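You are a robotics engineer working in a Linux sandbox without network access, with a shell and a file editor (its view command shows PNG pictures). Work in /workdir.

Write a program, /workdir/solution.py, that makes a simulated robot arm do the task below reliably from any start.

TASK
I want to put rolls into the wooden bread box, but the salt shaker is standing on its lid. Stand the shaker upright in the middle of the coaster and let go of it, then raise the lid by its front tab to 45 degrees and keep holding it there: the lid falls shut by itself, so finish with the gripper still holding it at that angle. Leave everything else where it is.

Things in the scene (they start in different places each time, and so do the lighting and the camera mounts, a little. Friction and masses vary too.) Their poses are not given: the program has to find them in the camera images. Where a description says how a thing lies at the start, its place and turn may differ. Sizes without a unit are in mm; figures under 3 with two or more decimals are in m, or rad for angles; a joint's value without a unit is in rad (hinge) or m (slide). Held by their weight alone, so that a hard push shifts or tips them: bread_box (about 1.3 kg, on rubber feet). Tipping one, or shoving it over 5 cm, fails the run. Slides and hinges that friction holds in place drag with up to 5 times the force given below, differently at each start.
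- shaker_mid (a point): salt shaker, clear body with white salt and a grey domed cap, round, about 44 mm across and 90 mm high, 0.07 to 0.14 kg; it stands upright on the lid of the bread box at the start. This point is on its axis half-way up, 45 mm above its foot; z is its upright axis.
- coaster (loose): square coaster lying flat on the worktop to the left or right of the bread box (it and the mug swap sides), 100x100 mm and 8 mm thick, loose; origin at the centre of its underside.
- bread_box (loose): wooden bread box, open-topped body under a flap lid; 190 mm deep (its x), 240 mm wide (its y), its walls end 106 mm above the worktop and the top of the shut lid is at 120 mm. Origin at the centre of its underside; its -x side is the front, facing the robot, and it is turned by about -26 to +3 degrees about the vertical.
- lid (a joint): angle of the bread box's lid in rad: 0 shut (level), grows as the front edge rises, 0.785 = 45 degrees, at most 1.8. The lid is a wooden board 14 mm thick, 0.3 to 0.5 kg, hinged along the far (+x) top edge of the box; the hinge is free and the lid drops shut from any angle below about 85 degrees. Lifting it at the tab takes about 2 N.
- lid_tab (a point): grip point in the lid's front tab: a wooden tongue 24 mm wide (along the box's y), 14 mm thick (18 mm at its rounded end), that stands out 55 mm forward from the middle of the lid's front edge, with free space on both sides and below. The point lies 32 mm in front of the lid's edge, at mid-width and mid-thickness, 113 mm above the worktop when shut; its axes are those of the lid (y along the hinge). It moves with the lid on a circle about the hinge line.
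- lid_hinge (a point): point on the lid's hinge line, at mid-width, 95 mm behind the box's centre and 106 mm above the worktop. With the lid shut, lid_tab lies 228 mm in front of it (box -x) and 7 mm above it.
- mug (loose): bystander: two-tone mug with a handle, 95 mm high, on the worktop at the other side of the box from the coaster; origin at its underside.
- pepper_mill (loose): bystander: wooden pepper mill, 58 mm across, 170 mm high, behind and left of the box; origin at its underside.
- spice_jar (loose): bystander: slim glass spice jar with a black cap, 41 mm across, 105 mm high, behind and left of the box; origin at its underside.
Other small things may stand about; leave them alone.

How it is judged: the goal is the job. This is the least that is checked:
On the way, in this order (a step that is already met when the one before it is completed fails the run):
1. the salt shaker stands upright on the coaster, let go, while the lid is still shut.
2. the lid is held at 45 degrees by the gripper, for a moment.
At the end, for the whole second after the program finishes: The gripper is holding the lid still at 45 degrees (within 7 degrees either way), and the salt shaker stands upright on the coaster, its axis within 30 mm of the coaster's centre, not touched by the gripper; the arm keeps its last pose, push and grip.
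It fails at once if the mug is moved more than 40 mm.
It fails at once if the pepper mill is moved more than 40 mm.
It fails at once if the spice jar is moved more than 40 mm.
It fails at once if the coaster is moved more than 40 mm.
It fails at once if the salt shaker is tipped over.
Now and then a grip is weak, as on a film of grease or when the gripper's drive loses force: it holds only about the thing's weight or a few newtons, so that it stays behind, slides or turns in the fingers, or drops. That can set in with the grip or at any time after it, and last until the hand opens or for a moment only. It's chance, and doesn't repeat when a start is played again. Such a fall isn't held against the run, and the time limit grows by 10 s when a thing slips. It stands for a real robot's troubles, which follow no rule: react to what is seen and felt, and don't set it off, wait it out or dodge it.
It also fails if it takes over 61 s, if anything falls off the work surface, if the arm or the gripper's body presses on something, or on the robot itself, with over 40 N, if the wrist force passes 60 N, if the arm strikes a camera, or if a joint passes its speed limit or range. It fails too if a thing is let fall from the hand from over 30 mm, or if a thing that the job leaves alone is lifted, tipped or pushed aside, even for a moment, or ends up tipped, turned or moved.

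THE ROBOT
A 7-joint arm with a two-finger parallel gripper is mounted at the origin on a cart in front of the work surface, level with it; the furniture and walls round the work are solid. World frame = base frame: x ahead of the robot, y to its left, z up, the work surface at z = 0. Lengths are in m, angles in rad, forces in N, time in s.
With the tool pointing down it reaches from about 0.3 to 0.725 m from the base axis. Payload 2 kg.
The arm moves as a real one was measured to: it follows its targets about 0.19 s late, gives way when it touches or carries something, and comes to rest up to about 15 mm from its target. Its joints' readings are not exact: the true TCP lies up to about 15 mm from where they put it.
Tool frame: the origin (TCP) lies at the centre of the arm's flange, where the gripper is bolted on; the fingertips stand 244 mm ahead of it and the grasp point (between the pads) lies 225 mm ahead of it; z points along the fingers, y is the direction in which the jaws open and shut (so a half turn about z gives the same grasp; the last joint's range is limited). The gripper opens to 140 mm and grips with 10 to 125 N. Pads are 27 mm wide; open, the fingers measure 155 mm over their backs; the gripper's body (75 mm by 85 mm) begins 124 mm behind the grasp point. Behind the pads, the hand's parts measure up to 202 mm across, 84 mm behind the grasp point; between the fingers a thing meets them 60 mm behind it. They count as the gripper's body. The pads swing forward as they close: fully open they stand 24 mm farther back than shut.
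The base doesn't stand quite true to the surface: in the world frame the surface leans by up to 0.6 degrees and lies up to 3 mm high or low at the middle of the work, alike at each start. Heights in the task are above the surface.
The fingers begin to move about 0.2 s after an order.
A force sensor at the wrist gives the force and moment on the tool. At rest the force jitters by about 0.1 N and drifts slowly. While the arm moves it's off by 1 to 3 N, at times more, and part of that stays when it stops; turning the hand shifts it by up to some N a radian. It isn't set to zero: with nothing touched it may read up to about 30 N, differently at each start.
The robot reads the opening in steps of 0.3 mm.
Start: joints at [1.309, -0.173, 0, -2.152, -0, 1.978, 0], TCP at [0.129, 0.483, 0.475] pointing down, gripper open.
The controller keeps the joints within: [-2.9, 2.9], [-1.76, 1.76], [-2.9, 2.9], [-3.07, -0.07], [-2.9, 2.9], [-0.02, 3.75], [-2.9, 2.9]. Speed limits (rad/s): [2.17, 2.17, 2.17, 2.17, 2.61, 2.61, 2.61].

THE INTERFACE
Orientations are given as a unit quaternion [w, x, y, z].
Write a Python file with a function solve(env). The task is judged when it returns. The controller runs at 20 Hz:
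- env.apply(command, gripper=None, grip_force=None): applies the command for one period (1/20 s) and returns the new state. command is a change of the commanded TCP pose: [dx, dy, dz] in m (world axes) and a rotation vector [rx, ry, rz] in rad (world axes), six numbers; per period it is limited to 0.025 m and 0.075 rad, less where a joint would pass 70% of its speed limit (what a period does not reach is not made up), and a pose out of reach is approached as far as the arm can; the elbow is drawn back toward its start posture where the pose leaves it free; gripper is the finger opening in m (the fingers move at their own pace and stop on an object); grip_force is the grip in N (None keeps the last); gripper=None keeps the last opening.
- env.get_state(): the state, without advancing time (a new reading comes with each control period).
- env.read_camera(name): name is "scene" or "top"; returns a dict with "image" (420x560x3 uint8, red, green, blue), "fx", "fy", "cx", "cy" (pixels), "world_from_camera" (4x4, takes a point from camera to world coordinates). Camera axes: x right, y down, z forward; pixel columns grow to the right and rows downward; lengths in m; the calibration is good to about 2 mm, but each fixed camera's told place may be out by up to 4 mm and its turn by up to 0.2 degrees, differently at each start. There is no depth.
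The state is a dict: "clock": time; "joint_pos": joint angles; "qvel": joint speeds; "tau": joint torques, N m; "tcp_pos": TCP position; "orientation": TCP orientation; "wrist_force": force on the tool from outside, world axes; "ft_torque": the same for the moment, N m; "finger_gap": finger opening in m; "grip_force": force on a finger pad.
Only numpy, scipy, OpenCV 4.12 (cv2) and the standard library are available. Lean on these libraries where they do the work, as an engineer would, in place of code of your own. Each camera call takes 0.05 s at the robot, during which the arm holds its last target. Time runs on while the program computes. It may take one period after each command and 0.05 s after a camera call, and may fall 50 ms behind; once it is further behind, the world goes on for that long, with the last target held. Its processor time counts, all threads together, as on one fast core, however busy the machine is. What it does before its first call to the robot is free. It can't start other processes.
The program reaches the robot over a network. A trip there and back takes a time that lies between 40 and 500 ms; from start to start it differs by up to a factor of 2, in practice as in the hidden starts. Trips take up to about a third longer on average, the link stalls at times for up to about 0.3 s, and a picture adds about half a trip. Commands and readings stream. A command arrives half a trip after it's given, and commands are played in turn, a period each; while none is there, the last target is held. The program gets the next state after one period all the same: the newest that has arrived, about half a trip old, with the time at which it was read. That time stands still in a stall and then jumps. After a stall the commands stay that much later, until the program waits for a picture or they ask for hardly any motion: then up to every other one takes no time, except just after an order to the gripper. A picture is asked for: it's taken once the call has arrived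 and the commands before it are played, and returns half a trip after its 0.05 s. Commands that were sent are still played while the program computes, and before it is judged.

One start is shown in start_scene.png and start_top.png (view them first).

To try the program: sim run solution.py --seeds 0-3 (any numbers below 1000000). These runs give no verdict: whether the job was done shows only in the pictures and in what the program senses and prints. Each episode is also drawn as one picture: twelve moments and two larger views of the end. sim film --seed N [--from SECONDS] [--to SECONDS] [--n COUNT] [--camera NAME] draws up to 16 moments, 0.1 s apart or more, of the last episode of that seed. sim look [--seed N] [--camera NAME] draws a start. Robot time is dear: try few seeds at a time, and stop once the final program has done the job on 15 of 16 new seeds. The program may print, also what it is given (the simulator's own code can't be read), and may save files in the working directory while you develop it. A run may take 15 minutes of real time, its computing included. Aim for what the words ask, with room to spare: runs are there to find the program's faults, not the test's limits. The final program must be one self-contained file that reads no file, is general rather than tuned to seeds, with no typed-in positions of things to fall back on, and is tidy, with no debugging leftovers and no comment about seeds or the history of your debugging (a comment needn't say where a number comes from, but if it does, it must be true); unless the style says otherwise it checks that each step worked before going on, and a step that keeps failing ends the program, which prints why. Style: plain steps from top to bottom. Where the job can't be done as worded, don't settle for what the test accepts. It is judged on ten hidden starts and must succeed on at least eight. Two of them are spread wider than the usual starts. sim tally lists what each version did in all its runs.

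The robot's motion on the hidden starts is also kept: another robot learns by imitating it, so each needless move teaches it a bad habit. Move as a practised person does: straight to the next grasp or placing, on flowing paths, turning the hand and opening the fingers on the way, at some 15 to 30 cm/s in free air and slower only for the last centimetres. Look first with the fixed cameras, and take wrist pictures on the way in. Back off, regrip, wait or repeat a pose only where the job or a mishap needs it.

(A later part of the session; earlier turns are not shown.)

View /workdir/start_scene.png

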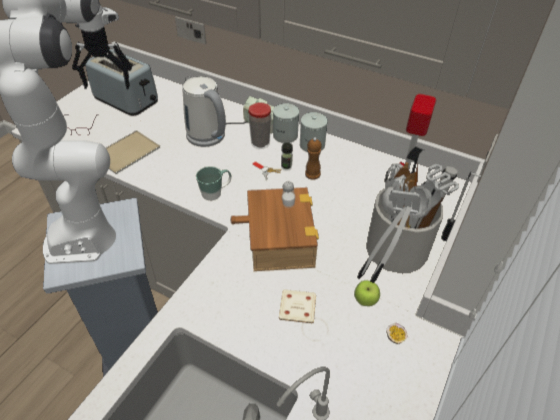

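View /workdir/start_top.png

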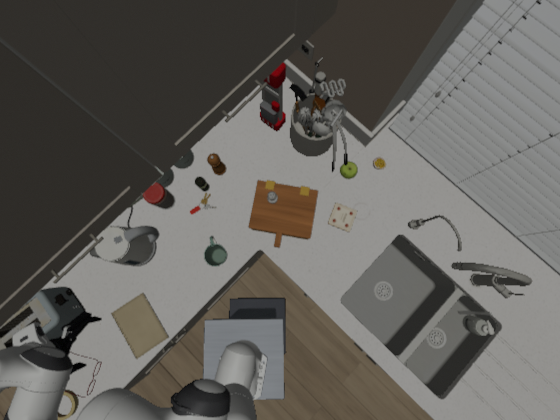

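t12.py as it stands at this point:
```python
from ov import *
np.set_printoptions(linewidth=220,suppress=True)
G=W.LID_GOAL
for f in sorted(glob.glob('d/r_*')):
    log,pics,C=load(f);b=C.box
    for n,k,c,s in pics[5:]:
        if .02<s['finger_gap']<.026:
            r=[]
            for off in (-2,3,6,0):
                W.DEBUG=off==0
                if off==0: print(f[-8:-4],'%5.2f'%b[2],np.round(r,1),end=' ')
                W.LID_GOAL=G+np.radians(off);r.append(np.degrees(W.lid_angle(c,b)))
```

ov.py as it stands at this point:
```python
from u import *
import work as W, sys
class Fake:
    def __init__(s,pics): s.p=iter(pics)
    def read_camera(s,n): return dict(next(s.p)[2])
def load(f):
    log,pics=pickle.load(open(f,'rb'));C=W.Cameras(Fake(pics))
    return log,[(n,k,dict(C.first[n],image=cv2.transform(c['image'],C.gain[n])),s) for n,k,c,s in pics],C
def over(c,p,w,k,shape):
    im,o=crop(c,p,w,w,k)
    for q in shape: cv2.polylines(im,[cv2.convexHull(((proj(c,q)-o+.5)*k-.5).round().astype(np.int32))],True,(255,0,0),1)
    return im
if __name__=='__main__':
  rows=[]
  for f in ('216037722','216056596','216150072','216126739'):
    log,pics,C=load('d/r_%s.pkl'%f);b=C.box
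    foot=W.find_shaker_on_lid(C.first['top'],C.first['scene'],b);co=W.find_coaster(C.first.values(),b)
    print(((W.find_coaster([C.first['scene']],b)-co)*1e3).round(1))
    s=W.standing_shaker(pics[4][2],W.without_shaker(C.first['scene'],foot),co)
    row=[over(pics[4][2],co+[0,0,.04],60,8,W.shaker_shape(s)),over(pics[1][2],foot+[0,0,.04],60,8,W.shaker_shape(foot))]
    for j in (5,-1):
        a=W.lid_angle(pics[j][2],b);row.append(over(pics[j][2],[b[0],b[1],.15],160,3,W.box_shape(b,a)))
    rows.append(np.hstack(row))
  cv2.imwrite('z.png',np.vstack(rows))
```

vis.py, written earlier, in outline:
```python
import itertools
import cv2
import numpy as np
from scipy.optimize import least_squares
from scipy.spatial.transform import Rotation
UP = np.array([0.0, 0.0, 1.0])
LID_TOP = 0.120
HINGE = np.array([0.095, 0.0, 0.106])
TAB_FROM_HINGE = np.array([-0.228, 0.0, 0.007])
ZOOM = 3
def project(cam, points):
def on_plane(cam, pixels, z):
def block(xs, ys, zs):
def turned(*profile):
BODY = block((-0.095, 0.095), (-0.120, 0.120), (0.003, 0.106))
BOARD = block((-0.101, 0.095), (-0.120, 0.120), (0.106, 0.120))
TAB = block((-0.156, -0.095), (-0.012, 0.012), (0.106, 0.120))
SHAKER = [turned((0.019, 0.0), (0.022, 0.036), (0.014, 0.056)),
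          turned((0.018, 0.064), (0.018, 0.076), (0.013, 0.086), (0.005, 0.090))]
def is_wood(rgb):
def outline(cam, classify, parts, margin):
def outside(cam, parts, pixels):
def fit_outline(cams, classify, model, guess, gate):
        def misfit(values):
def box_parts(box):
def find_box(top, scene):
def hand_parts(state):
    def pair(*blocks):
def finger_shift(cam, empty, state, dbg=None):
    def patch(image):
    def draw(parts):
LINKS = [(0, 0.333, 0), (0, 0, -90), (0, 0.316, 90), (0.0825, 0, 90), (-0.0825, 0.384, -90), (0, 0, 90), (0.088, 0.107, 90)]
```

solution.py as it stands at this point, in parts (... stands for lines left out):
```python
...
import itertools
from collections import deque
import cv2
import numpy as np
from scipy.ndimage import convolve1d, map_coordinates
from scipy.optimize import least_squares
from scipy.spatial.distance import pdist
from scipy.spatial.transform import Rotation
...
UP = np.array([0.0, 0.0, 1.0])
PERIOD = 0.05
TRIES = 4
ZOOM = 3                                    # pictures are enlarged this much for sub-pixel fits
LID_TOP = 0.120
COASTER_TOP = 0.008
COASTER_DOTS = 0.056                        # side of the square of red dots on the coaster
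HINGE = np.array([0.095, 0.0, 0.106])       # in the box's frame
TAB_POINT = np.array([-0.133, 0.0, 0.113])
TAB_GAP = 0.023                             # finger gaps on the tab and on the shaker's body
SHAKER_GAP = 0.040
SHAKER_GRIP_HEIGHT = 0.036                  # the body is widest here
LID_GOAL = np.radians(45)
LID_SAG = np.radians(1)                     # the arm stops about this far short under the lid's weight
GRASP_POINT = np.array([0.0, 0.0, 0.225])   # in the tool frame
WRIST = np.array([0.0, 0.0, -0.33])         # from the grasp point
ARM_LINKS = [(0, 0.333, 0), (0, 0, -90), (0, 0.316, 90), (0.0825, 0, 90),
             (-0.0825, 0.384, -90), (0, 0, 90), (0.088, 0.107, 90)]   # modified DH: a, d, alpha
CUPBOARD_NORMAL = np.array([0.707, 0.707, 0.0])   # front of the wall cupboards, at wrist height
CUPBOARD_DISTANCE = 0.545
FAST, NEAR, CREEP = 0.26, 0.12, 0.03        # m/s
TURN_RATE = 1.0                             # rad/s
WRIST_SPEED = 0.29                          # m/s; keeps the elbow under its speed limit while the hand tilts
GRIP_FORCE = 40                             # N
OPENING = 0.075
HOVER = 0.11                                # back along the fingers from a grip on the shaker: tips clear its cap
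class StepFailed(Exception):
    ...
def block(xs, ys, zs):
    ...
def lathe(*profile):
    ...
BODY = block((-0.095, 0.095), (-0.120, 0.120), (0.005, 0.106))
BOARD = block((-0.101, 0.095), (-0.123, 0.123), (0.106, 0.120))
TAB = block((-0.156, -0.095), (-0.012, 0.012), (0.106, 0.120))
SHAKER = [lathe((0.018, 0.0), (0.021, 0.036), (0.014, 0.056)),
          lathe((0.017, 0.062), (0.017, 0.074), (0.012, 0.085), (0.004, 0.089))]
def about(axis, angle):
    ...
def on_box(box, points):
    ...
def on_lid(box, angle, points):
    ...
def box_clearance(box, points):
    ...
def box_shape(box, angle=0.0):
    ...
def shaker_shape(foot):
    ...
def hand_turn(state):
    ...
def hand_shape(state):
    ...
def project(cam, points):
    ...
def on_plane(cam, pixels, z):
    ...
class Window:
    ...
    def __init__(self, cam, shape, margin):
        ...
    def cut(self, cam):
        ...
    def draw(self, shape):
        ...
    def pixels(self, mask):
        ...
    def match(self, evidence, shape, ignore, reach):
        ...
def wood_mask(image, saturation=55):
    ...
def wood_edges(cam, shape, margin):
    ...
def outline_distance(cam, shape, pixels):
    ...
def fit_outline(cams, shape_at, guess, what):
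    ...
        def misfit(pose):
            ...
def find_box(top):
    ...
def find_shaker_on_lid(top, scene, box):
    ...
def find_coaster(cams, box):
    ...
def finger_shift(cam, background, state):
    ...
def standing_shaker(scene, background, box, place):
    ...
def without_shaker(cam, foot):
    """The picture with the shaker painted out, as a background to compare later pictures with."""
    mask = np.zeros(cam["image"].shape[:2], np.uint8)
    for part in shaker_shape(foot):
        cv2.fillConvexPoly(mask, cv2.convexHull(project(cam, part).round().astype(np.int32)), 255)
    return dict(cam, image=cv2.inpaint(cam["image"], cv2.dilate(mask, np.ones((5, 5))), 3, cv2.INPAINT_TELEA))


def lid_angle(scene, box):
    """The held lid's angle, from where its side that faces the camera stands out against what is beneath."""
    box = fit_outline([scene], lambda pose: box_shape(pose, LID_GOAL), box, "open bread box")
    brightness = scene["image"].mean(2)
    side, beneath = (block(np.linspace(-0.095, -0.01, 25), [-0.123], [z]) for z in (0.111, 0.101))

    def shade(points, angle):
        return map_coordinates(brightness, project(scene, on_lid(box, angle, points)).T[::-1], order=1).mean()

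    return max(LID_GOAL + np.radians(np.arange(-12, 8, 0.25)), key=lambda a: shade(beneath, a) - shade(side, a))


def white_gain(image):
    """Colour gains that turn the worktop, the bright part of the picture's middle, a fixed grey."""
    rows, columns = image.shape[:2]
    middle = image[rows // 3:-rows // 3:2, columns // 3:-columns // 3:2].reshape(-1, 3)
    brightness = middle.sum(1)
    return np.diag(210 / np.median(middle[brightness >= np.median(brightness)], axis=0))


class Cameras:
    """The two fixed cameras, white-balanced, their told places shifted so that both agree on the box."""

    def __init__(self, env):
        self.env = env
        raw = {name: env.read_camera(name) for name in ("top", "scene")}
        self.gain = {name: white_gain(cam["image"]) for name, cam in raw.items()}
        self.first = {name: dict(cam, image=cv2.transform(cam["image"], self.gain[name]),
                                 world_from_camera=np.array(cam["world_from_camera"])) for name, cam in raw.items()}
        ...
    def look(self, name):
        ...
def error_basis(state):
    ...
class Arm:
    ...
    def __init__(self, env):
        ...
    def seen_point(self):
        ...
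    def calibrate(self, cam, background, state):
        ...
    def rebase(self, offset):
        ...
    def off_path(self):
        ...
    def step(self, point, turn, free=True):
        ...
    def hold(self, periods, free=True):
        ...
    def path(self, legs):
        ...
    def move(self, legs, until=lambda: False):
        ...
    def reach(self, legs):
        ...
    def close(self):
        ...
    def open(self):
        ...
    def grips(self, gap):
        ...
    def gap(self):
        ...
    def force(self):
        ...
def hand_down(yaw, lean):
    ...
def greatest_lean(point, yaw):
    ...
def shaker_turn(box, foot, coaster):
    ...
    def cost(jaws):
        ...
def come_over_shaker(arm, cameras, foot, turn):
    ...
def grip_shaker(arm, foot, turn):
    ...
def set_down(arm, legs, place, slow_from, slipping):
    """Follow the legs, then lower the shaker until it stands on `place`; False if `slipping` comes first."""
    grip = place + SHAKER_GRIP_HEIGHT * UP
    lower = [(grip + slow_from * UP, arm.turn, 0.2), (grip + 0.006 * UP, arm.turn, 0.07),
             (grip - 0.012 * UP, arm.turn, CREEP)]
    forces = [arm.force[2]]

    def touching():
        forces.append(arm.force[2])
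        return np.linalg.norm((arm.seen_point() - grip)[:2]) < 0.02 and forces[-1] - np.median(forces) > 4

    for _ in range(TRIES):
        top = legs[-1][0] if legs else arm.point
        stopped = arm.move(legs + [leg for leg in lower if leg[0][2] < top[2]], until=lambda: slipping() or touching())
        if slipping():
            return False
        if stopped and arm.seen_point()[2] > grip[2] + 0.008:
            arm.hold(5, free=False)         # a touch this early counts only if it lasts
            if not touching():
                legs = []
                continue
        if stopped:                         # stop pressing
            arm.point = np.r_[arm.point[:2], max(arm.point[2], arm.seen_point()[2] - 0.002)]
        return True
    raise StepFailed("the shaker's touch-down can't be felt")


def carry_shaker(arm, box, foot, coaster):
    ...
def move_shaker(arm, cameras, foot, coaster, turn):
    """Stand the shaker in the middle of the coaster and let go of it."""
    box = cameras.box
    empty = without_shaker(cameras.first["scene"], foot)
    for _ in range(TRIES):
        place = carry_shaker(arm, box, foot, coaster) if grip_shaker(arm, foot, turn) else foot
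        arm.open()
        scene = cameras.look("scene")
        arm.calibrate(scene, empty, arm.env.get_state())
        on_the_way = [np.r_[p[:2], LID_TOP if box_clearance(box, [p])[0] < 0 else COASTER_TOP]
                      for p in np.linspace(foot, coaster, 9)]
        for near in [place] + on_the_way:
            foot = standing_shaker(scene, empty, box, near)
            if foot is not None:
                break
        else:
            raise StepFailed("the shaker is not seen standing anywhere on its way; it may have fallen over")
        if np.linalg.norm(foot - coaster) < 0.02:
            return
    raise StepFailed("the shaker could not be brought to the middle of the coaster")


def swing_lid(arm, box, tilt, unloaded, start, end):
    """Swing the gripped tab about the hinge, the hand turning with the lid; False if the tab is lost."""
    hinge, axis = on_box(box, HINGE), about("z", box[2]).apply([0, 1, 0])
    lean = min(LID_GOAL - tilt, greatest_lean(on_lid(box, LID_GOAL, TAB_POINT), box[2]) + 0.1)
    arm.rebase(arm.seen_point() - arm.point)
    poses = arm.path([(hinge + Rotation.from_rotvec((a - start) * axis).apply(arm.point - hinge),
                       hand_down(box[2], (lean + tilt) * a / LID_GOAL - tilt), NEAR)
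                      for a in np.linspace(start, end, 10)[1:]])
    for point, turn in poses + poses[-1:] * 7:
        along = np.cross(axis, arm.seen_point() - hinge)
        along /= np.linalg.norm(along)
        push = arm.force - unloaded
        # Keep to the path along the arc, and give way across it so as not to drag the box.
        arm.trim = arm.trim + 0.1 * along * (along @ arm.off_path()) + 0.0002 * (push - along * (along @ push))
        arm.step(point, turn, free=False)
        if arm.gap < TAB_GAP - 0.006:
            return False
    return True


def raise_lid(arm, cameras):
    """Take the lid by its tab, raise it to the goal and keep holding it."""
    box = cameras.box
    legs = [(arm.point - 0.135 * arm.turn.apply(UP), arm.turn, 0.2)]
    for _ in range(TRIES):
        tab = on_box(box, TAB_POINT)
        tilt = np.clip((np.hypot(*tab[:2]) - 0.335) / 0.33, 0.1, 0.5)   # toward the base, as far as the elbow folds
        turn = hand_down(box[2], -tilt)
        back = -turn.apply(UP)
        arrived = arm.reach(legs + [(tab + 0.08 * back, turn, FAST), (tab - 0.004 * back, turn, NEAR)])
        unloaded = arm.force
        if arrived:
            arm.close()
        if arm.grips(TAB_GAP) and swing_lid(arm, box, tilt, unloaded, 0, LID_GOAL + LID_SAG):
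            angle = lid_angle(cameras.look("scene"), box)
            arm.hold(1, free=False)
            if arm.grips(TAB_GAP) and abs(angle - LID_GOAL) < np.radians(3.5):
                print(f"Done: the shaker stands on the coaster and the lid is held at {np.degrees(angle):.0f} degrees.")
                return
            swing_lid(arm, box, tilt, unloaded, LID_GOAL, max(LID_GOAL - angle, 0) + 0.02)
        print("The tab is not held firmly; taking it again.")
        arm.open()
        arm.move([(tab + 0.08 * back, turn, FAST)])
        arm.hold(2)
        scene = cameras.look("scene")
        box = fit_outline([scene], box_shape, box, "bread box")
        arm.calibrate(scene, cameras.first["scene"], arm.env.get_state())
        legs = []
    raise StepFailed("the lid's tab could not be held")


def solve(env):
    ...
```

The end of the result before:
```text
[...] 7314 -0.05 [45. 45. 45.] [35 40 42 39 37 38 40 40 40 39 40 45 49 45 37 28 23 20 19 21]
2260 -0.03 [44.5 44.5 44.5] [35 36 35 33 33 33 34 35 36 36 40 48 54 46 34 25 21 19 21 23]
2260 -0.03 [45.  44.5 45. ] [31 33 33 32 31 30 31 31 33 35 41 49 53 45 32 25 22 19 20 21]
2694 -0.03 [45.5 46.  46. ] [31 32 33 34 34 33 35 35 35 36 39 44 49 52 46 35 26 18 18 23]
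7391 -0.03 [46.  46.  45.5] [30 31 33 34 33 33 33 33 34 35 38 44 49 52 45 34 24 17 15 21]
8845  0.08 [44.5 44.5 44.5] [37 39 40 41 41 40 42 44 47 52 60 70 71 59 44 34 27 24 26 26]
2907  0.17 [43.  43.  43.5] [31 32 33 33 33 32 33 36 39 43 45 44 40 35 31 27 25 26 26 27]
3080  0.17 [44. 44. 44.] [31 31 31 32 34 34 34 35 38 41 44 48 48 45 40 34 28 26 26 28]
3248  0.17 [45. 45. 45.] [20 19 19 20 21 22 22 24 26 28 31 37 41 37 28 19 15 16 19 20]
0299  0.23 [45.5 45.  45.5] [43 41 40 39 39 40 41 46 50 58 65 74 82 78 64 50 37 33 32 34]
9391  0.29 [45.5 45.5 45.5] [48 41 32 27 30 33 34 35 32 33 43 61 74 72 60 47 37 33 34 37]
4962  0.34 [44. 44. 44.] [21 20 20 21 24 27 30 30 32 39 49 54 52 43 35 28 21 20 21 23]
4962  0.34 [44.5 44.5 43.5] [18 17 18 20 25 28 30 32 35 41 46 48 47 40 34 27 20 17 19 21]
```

```bash
cd /workdir; python3 - <<'E'
s=open('solution.py').read()
def rep(a,b):
    global s
    assert s.count(a)==1,a
    s=s.replace(a,b)
a=s.index('def lid_angle');b=s.index('def white_gain')
s=s[:a]+'''def lid_angle(scene, box):
    """The held lid's angle. The lid is redder than all round it, and its near side darker than the box's floor."""
    box = fit_outline([scene], lambda pose: box_shape(pose, LID_GOAL), box, "open bread box")
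    angles = LID_GOAL + np.radians(np.arange(-12, 8, 0.5))
    window = Window(scene, box_shape(box, angles[0])[1:] + box_shape(box, angles[-1])[1:], 4)
    red, green, _ = cv2.split(window.cut(scene).astype(np.float32))
    redness = (red - green) / (red + green + 20)
    band = np.ones((4 * ZOOM + 1, 4 * ZOOM + 1))
    brightness = scene["image"].mean(2) / 255

    def shade(angle, height):
        line = on_lid(box, angle, block(np.linspace(-0.095, -0.01, 25), [-0.123], [height]))
        return map_coordinates(brightness, project(scene, line).T[::-1], order=1).mean()

    def contrast(angle):
        lid = window.draw(box_shape(box, angle)[1:])
        outline = redness[lid > cv2.erode(lid, band)].mean() - redness[cv2.dilate(lid, band) > lid].mean()
        return outline + 0.07 * (shade(angle, 0.101) - shade(angle, 0.111))

    if DEBUG: print(np.round([contrast(a)*1e3 for a in angles[::2]]).astype(int))
    return max(angles, key=contrast)


'''+s[b:]
rep('''    for _ in range(TRIES):
        tab = on_box''','''    for attempt in range(1, TRIES + 1):
        tab = on_box''')
rep('''                return
            swing_lid(''','''                return
            if attempt == TRIES:
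                raise StepFailed(f"the lid is raised and kept hold of, but seen at {np.degrees(angle):.0f} degrees "
                                 f"with a grip of {arm.state['grip_force']:.0f} N")
            swing_lid(''')
open('work.py','w').write(s+'DEBUG=0\n')
open('next.py','w').write(''.join(l for l in s.splitlines(True) if 'DEBUG' not in l))
E
OMP_NUM_THREADS=1 python3 t12.py | sort -k2 -g
```

```text
1665 -0.91 [44.5 45.  44.5] [27 30 32 35 38 40 44 49 57 65 75 84 86 80 69 60 53 49 45 39]
2823 -0.91 [45.5 46.5 46.5] [27 28 29 32 34 37 39 43 47 54 64 74 81 81 75 65 59 55 51 46]
8866 -0.91 [45.5 46.5 46. ] [27 28 30 32 34 36 39 44 49 57 66 75 81 80 74 66 59 55 50 45]
8575 -0.86 [44.5 45.  44. ] [22 22 25 28 31 34 38 44 51 61 70 78 78 72 63 53 45 38 33 29]
6739 -0.82 [44.  44.5 44.5] [20 20 22 24 27 30 34 40 47 57 67 72 71 64 55 48 43 38 33 28]
0858 -0.71 [43. 44. 43.] [24 26 28 31 35 38 44 51 63 76 90 97 92 81 68 58 51 45 39 34]
4521 -0.60 [44.5 44.  44.5] [22 23 24 26 28 31 36 41 47 55 65 72 72 66 58 48 39 34 30 28]
4521 -0.60 [44.5 44.5 44. ] [22 24 25 26 29 32 35 40 45 55 65 71 73 68 60 49 40 35 32 30]
1801 -0.57 [45.  45.5 45.5] [34 36 38 38 40 43 47 52 57 63 73 84 89 88 77 61 46 35 32 30]
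4453 -0.57 [46.5 46.5 46.5] [31 33 36 38 41 44 47 49 52 55 61 71 81 86 85 74 58 45 36 30]
7191 -0.57 [46.5 47.  46.5] [31 34 35 37 40 43 46 48 50 53 59 69 80 88 87 75 57 44 36 32]
8772 -0.53 [43. 43. 43.] [30 30 29 30 34 41 47 54 62 71 77 77 72 60 48 40 35 31 28 26]
7722 -0.46 [44.5 44.5 45. ] [36 37 39 39 39 38 38 40 43 51 62 74 75 68 50 35 26 21 20 20]
1720 -0.39 [47.5 48.  48. ] [37 36 36 36 35 35 34 34 36 38 41 46 54 66 77 80 74 55 39 28]
9171 -0.39 [45. 45. 45.] [41 42 43 45 45 46 46 47 50 57 69 80 85 79 64 47 36 29 28 29]
0072 -0.38 [44. 44. 44.] [21 22 23 23 25 25 27 31 37 48 58 61 53 42 27 20 16 14 14 15]
0072 -0.38 [44.5 44.5 44.5] [18 20 22 24 25 26 27 29 34 42 52 60 58 48 34 23 17 14 13 13]
8272 -0.29 [45.  45.5 45. ] [26 26 25 25 25 27 29 33 39 45 55 67 73 70 58 41 31 27 24 23]
6596 -0.27 [44.  44.5 44.5] [26 26 26 27 28 30 32 35 40 47 57 64 65 55 41 29 24 22 22 23]
6596 -0.27 [44.5 44.5 44.5] [26 26 27 27 28 29 31 34 38 46 55 63 64 57 43 30 24 22 22 23]
2227 -0.22 [44.5 44.5 44.5] [25 25 25 26 27 28 30 32 36 43 52 60 60 52 40 31 26 24 24 23]
4822 -0.17 [45.5 45.5 45.5] [36 34 33 32 31 32 33 36 41 47 58 72 80 75 53 33 23 22 21 21]
7938 -0.17 [44.5 44.5 44.5] [25 24 23 23 24 24 27 31 37 45 55 62 60 51 36 24 18 17 17 18]
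3661 -0.16 [44.5 44.5 44.5] [30 29 28 27 27 27 29 31 35 41 50 57 58 49 36 25 21 20 20 21]
3661 -0.16 [45. 45. 45.] [30 29 28 28 27 27 28 30 32 36 43 53 58 55 43 30 21 18 18 19]
7075 -0.16 [44.5 44.5 44.5] [27 26 25 24 24 25 28 32 37 43 51 58 57 49 36 27 22 21 22 23]
9102 -0.13 [44. 44. 44.] [34 33 31 30 31 33 34 36 40 50 62 72 69 53 35 25 24 25 24 24]
0305 -0.08 [44.5 45.  45. ] [40 41 37 34 33 35 38 41 42 46 58 72 75 62 37 21 14 12 15 18]
7314 -0.05 [44.5 44.5 44.5] [34 39 42 39 37 38 40 41 43 47 58 69 71 57 36 20 14 13 16 19]
2260 -0.03 [44.5 44.5 44.5] [32 33 33 32 31 30 31 32 36 44 58 71 73 55 31 19 15 15 17 19]
2260 -0.03 [44.5 44.5 44.5] [36 36 35 33 33 33 34 36 39 46 58 71 73 55 32 19 15 15 18 21]
2694 -0.03 [45.5 45.  45. ] [31 32 33 34 34 33 35 35 36 41 50 64 72 70 52 32 19 13 14 21]
7391 -0.03 [45.  45.  45.5] [31 31 33 34 33 33 33 33 36 40 51 65 72 69 50 29 17 12 12 19]
8845  0.08 [44. 44. 44.] [38 39 41 42 41 41 43 46 52 64 78 89 83 61 38 27 22 21 25 26]
2907  0.17 [42.5 42.5 42.5] [31 32 33 33 32 32 35 43 55 65 66 57 40 27 22 20 21 24 26 27]
3080  0.17 [44. 44. 44.] [31 30 31 32 34 34 34 37 43 54 66 71 64 48 33 25 20 21 24 28]
3248  0.17 [44.5 44.5 44.5] [20 19 19 20 22 23 24 26 29 35 44 54 55 45 29 18 14 15 18 20]
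0299  0.23 [45. 45. 45.] [45 43 43 43 43 44 46 51 57 66 76 88 95 86 63 45 33 29 31 34]
9391  0.29 [45.  45.5 45.5] [53 46 37 31 35 38 40 40 36 36 46 65 78 73 56 40 30 27 30 35]
4962  0.34 [42.  42.5 43.5] [23 22 23 26 31 34 37 38 40 45 50 51 49 40 31 24 17 16 19 21]
4962  0.34 [44.  43.5 44. ] [26 26 26 27 30 34 36 37 38 44 53 58 53 41 32 24 19 19 21 23]
```

```bash
cd /workdir; sed 's/np.radians(3.5)/np.radians(4)/' next.py > solution.py; awk 'length>120' solution.py; cat > t16.py <<'E'
from ov import *
from vis import fk
n=np.array([.707,.707,0]);o=[]
for f in sorted(glob.glob('d/r_*')):
    log,pics=pickle.load(open(f,'rb'));best=[9,9]
    for c,g,s in log[::3]:
        F=fk(s['joint_pos']);z=F[6,:3,2];fl=F[6,:3,3];j6=F[5,:3,3];y=F[5,:3,2]
        for p in (fl-.15*z,fl-.107*z,fl-.03*z,j6,j6+.09*y*np.sign(y[1])):
            best[0]=min(best[0],np.hypot(max(.545-p@n,0),max(.53-p[2],0))-.048)
            for a,b in (([.743,-.016,.567],[.853,-.126,.567]),([.43,.296,.57],[.32,.406,.57])):
                best[1]=min(best[1],np.linalg.norm(np.linspace(a,b,12)-p,axis=1).min()-.055)
    o.append((int(best[0]*1e3),int(best[1]*1e3),f[-8:-4]))
print(sorted(o)[:6],sorted(o,key=lambda x:x[1])[:6])
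E
python3 t16.py; sim run solution.py --seeds 403,405 | grep -v -e drawn -e printed
```

```text
[(52, 27, '0299'), (54, 31, '8772'), (54, 34, '7314'), (55, 35, '9391'), (55, 36, '4962'), (56, 43, '8845')] [(52, 27, '0299'), (54, 31, '8772'), (54, 34, '7314'), (59, 35, '3248'), (55, 35, '9391'), (55, 36, '4962')]
seed 403: ran (17.39 s)
  peaks (forces smoothed over 0.04 s; joint_speed as a share of its limit): {'wrist_N': 9.56, 'joint_speed': 0.56}
    Done: the shaker stands on the coaster and the lid is held at 45 degrees.
seed 405: ran (17.35 s)
  peaks (forces smoothed over 0.04 s; joint_speed as a share of its limit): {'wrist_N': 10.03, 'joint_speed': 0.52}
    Done: the shaker stands on the coaster and the lid is held at 44 degrees.
2 run
```

```bash
cd /workdir; sim run solution.py --seeds 500-507 | grep -v -e drawn -e printed
```

```text
seed 500: ran (18.11 s)
  peaks (forces smoothed over 0.04 s; joint_speed as a share of its limit): {'wrist_N': 10.56, 'joint_speed': 0.58}
    Done: the shaker stands on the coaster and the lid is held at 46 degrees.
seed 501: ran (19.3 s)
  peaks (forces smoothed over 0.04 s; joint_speed as a share of its limit): {'wrist_N': 8.84, 'joint_speed': 0.53}
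    Done: the shaker stands on the coaster and the lid is held at 46 degrees.
seed 502: ran (19.73 s)
  peaks (forces smoothed over 0.04 s; joint_speed as a share of its limit): {'wrist_N': 5.6, 'joint_speed': 0.57}
    The shaker slips in the fingers; putting it down.
    Done: the shaker stands on the coaster and the lid is held at 46 degrees.
seed 503: ran (17.77 s)
  peaks (forces smoothed over 0.04 s; joint_speed as a share of its limit): {'wrist_N': 6.24, 'joint_speed': 0.57}
    Done: the shaker stands on the coaster and the lid is held at 46 degrees.
seed 504: ran (17.88 s)
  peaks (forces smoothed over 0.04 s; joint_speed as a share of its limit): {'wrist_N': 11.18, 'joint_speed': 0.5}
    Done: the shaker stands on the coaster and the lid is held at 44 degrees.
seed 505: ran (17.22 s)
  peaks (forces smoothed over 0.04 s; joint_speed as a share of its limit): {'wrist_N': 8.18, 'joint_speed': 0.52}
    Done: the shaker stands on the coaster and the lid is held at 46 degrees.
seed 506: ran (17.45 s)
  peaks (forces smoothed over 0.04 s; joint_speed as a share of its limit): {'wrist_N': 5.84, 'joint_speed': 0.58}
    Done: the shaker stands on the coaster and the lid is held at 46 degrees.
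seed 507: ran (18.22 s)
  peaks (forces smoothed over 0.04 s; joint_speed as a share of its limit): {'wrist_N': 10.4, 'joint_speed': 0.57}
    Done: the shaker stands on the coaster and the lid is held at 46 degrees.
8 run
```

```bash
cd /workdir; sim run solution.py --seeds 508-515 | grep -v -e drawn -e printed; python3 -c "
import cv2,glob,numpy as np
t=[]
for s in range(500,516):
    im=cv2.imread(glob.glob('pics/film_*_%d.png'%s)[0])[675+70:675+400,600+130:600+460]
    im=cv2.resize(im,(480,480),interpolation=cv2.INTER_CUBIC);cv2.putText(im,str(s),(5,25),0,.8,(0,0,255),2);t.append(im)
cv2.imwrite('z.png',np.vstack([np.hstack(t[i:i+4]) for i in range(0,16,4)]))"; sim tally | tail -12; sim film --seed 502 --from 6.5 --to 12.5 --n 16; cp pics/part_*_502.png z1.png
```

View /workdir/z.png

View /workdir/z1.png

```text
seed 508: ran (17.72 s)
  peaks (forces smoothed over 0.04 s; joint_speed as a share of its limit): {'wrist_N': 8.21, 'joint_speed': 0.55}
    Done: the shaker stands on the coaster and the lid is held at 46 degrees.
seed 509: ran (17.95 s)
  peaks (forces smoothed over 0.04 s; joint_speed as a share of its limit): {'wrist_N': 8.24, 'joint_speed': 0.6}
    Done: the shaker stands on the coaster and the lid is held at 45 degrees.
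seed 510: ran (18.05 s)
  peaks (forces smoothed over 0.04 s; joint_speed as a share of its limit): {'wrist_N': 7.83, 'joint_speed': 0.54}
    Done: the shaker stands on the coaster and the lid is held at 46 degrees.
seed 511: ran (17.19 s)
  peaks (forces smoothed over 0.04 s; joint_speed as a share of its limit): {'wrist_N': 6.62, 'joint_speed': 0.53}
    Done: the shaker stands on the coaster and the lid is held at 46 degrees.
seed 512: ran (17.34 s)
  peaks (forces smoothed over 0.04 s; joint_speed as a share of its limit): {'wrist_N': 7.59, 'joint_speed': 0.59}
    Done: the shaker stands on the coaster and the lid is held at 46 degrees.
seed 513: ran (17.54 s)
  peaks (forces smoothed over 0.04 s; joint_speed as a share of its limit): {'wrist_N': 9.76, 'joint_speed': 0.56}
    Done: the shaker stands on the coaster and the lid is held at 46 degrees.
seed 514: ran (17.37 s)
  peaks (forces smoothed over 0.04 s; joint_speed as a share of its limit): {'wrist_N': 5.74, 'joint_speed': 0.55}
    Done: the shaker stands on the coaster and the lid is held at 46 degrees.
seed 515: ran (18.56 s)
  peaks (forces smoothed over 0.04 s; joint_speed as a share of its limit): {'wrist_N': 8.9, 'joint_speed': 0.55}
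    Done: the shaker stands on the coaster and the lid is held at 45 degrees.
8 run
version 11, f2.py: 1 runs, on seeds 111; peak wrist force 7 N, highest fall 0 mm, largest shift of a thing to be left alone 0 mm
version 12, f3.py: 1 runs, on seeds 107; peak wrist force 8 N, highest fall 6 mm, largest shift of a thing to be left alone 2 mm
version 13, solution.py: 16 runs, on seeds 200-215; peak wrist force 11 N, highest fall 0 mm, largest shift of a thing to be left alone 1 mm
version 14, dev.py: 3 runs, on seeds 212-214; peak wrist force 10 N, highest fall 0 mm, largest shift of a thing to be left alone 1 mm
version 15, solution.py: 8 runs, on seeds 300-307; peak wrist force 35 N, highest fall 0 mm, largest shift of a thing to be left alone 1 mm
version 16, dev.py: 2 runs, on seeds 300-301; peak wrist force 35 N, highest fall 0 mm, largest shift of a thing to be left alone 1 mm
version 17, dev.py: 4 runs, on seeds 5,214,300-301; peak wrist force 10 N, highest fall 0 mm, largest shift of a thing to be left alone 2 mm
version 18, dev.py: 3 runs, on seeds 5,214,300; peak wrist force 9 N, highest fall 0 mm, largest shift of a thing to be left alone 2 mm
version 19, solution.py: 8 runs, on seeds 400-407; peak wrist force 14 N, highest fall 0 mm, largest shift of a thing to be left alone 2 mm
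version 20, dev.py: 2 runs, on seeds 403,405; peak wrist force 10 N, highest fall 0 mm, largest shift of a thing to be left alone 2 mm
version 21, dev.py: 1 runs, on seeds 405; peak wrist force 10 N, highest fall 0 mm, largest shift of a thing to be left alone 1 mm
version 22, solution.py as it stands: 18 runs, on seeds 403,405,500-515; peak wrist force 11 N, highest fall 0 mm, largest shift of a thing to be left alone 2 mm
picture: /workdir/pics/part_5_502.png
```

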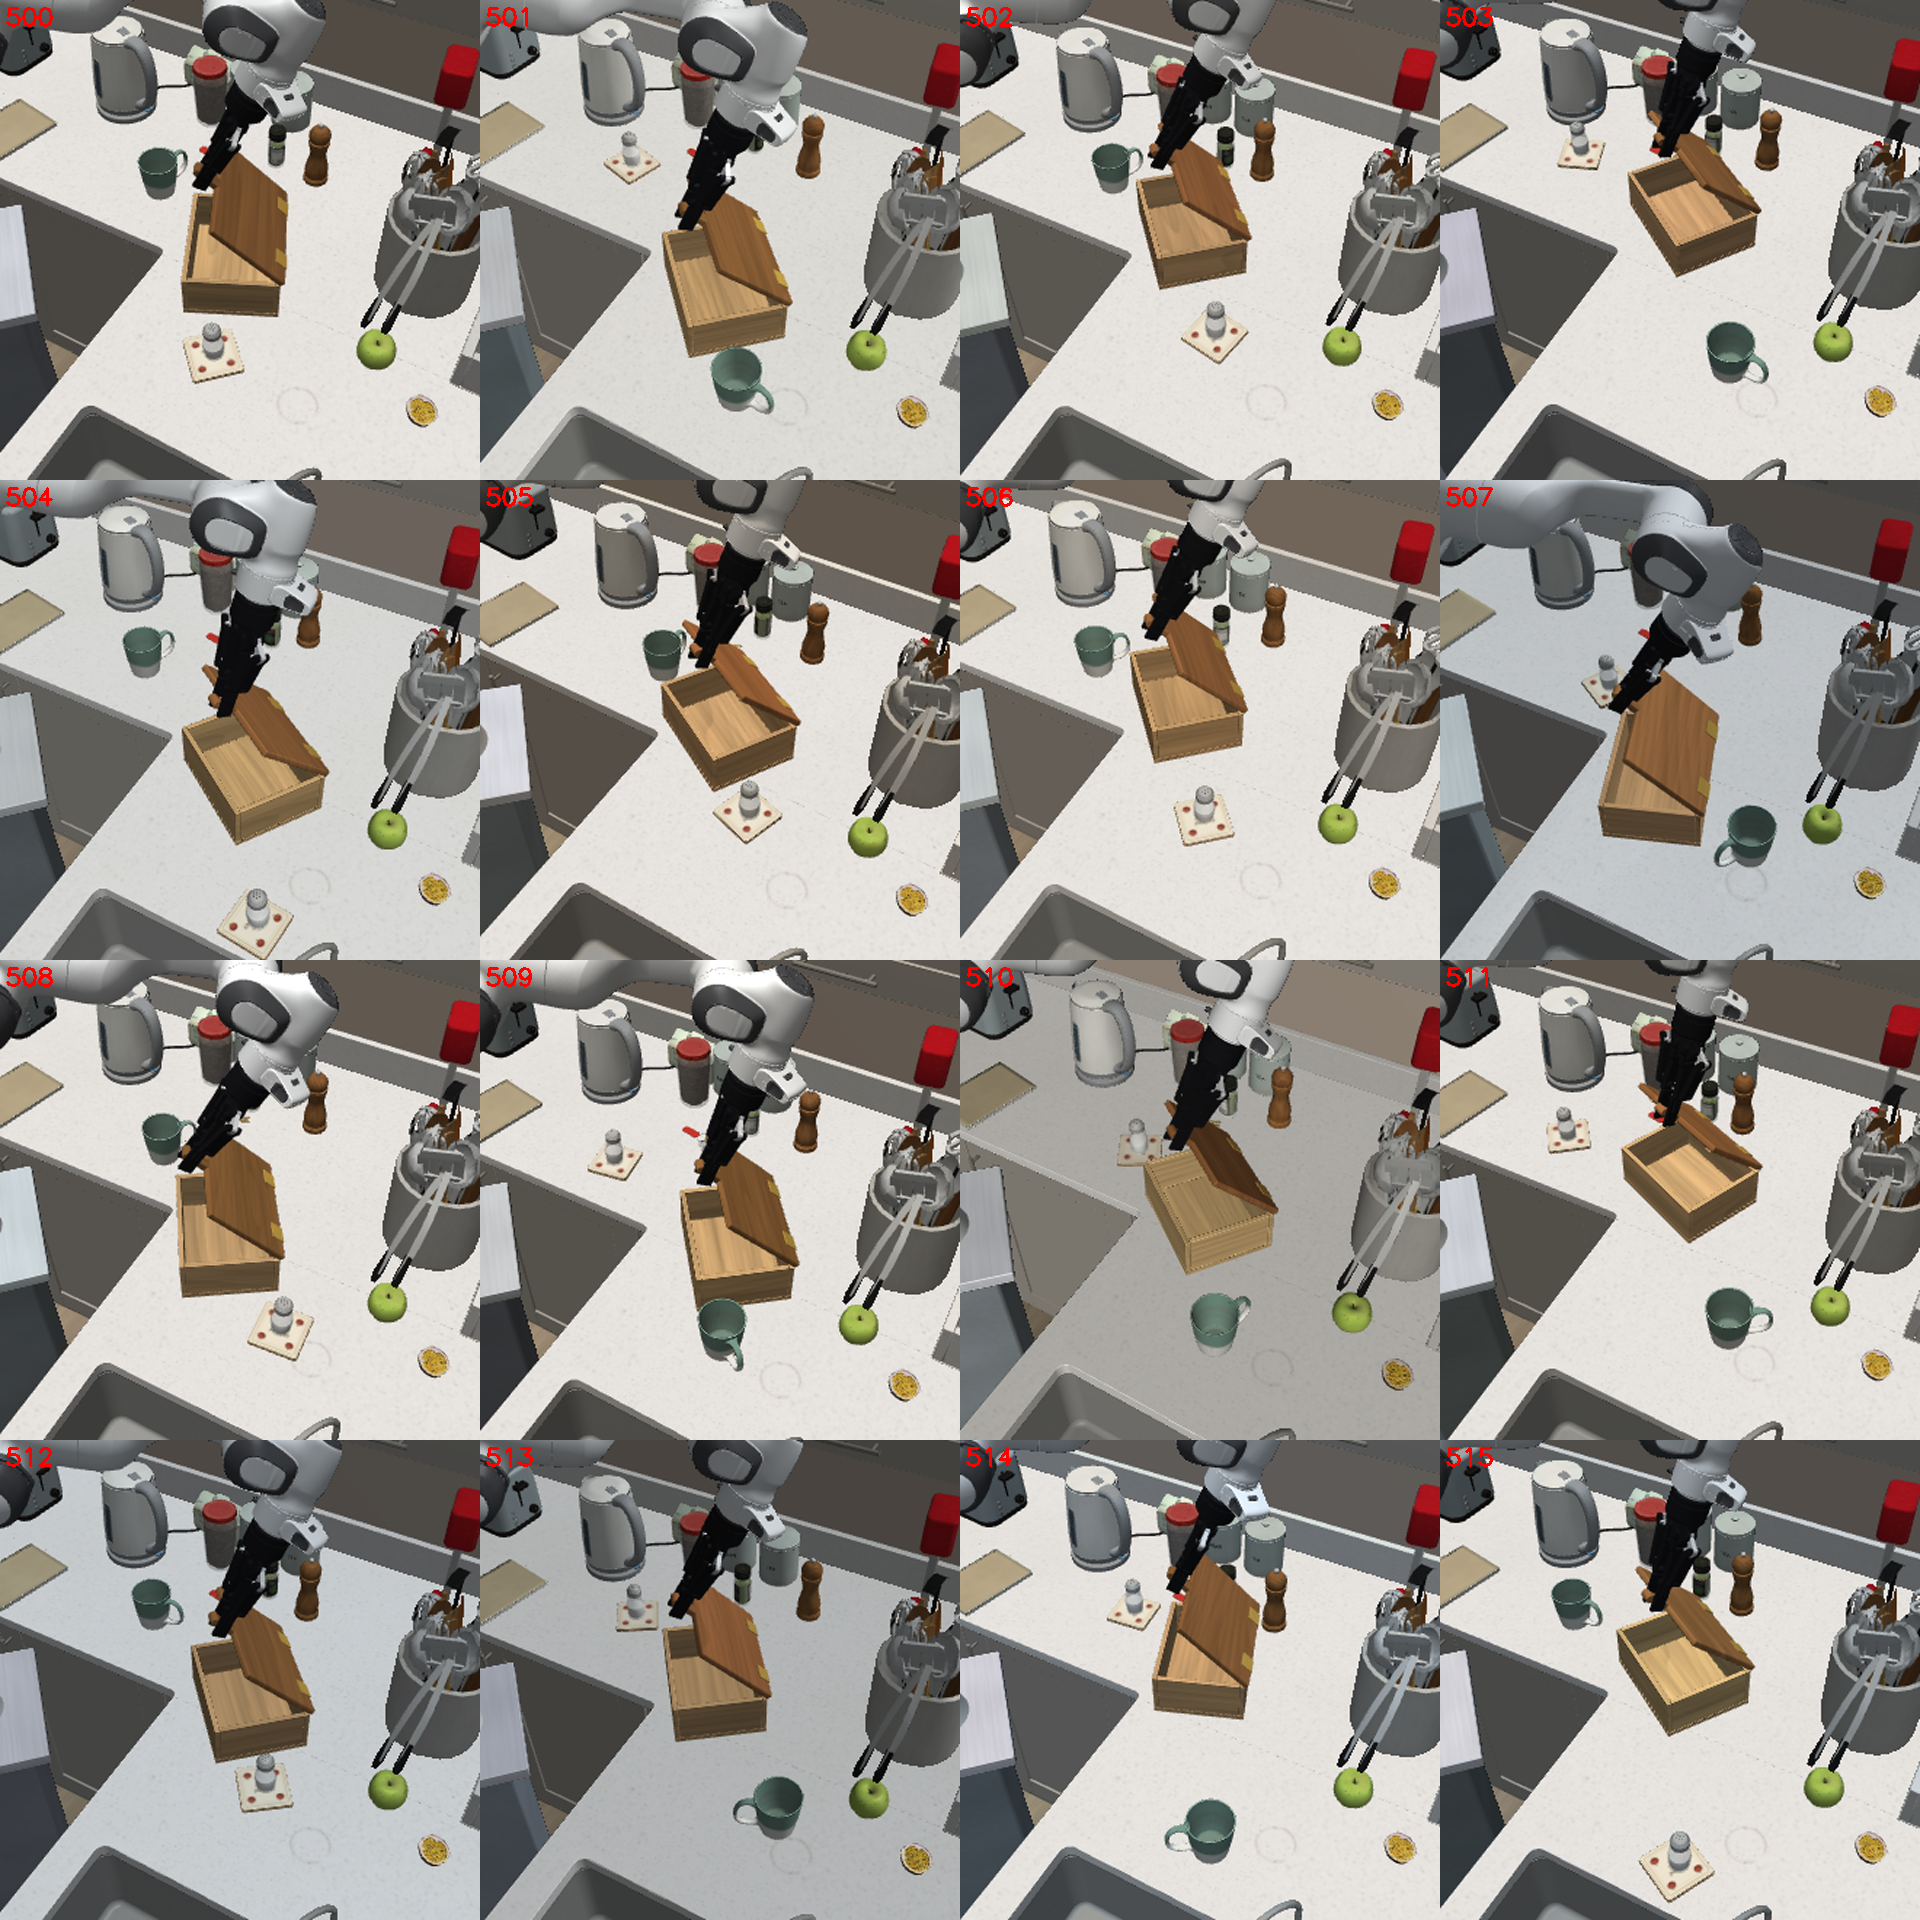

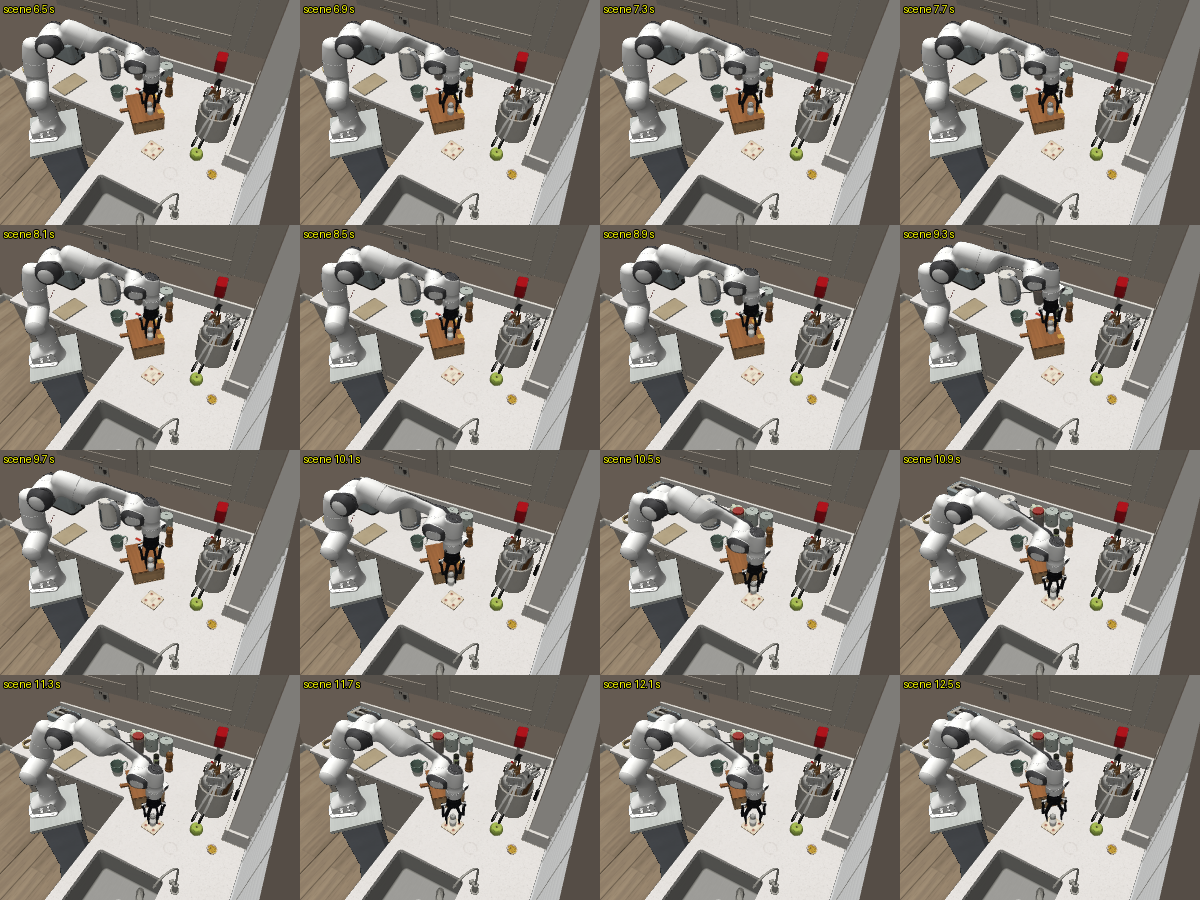

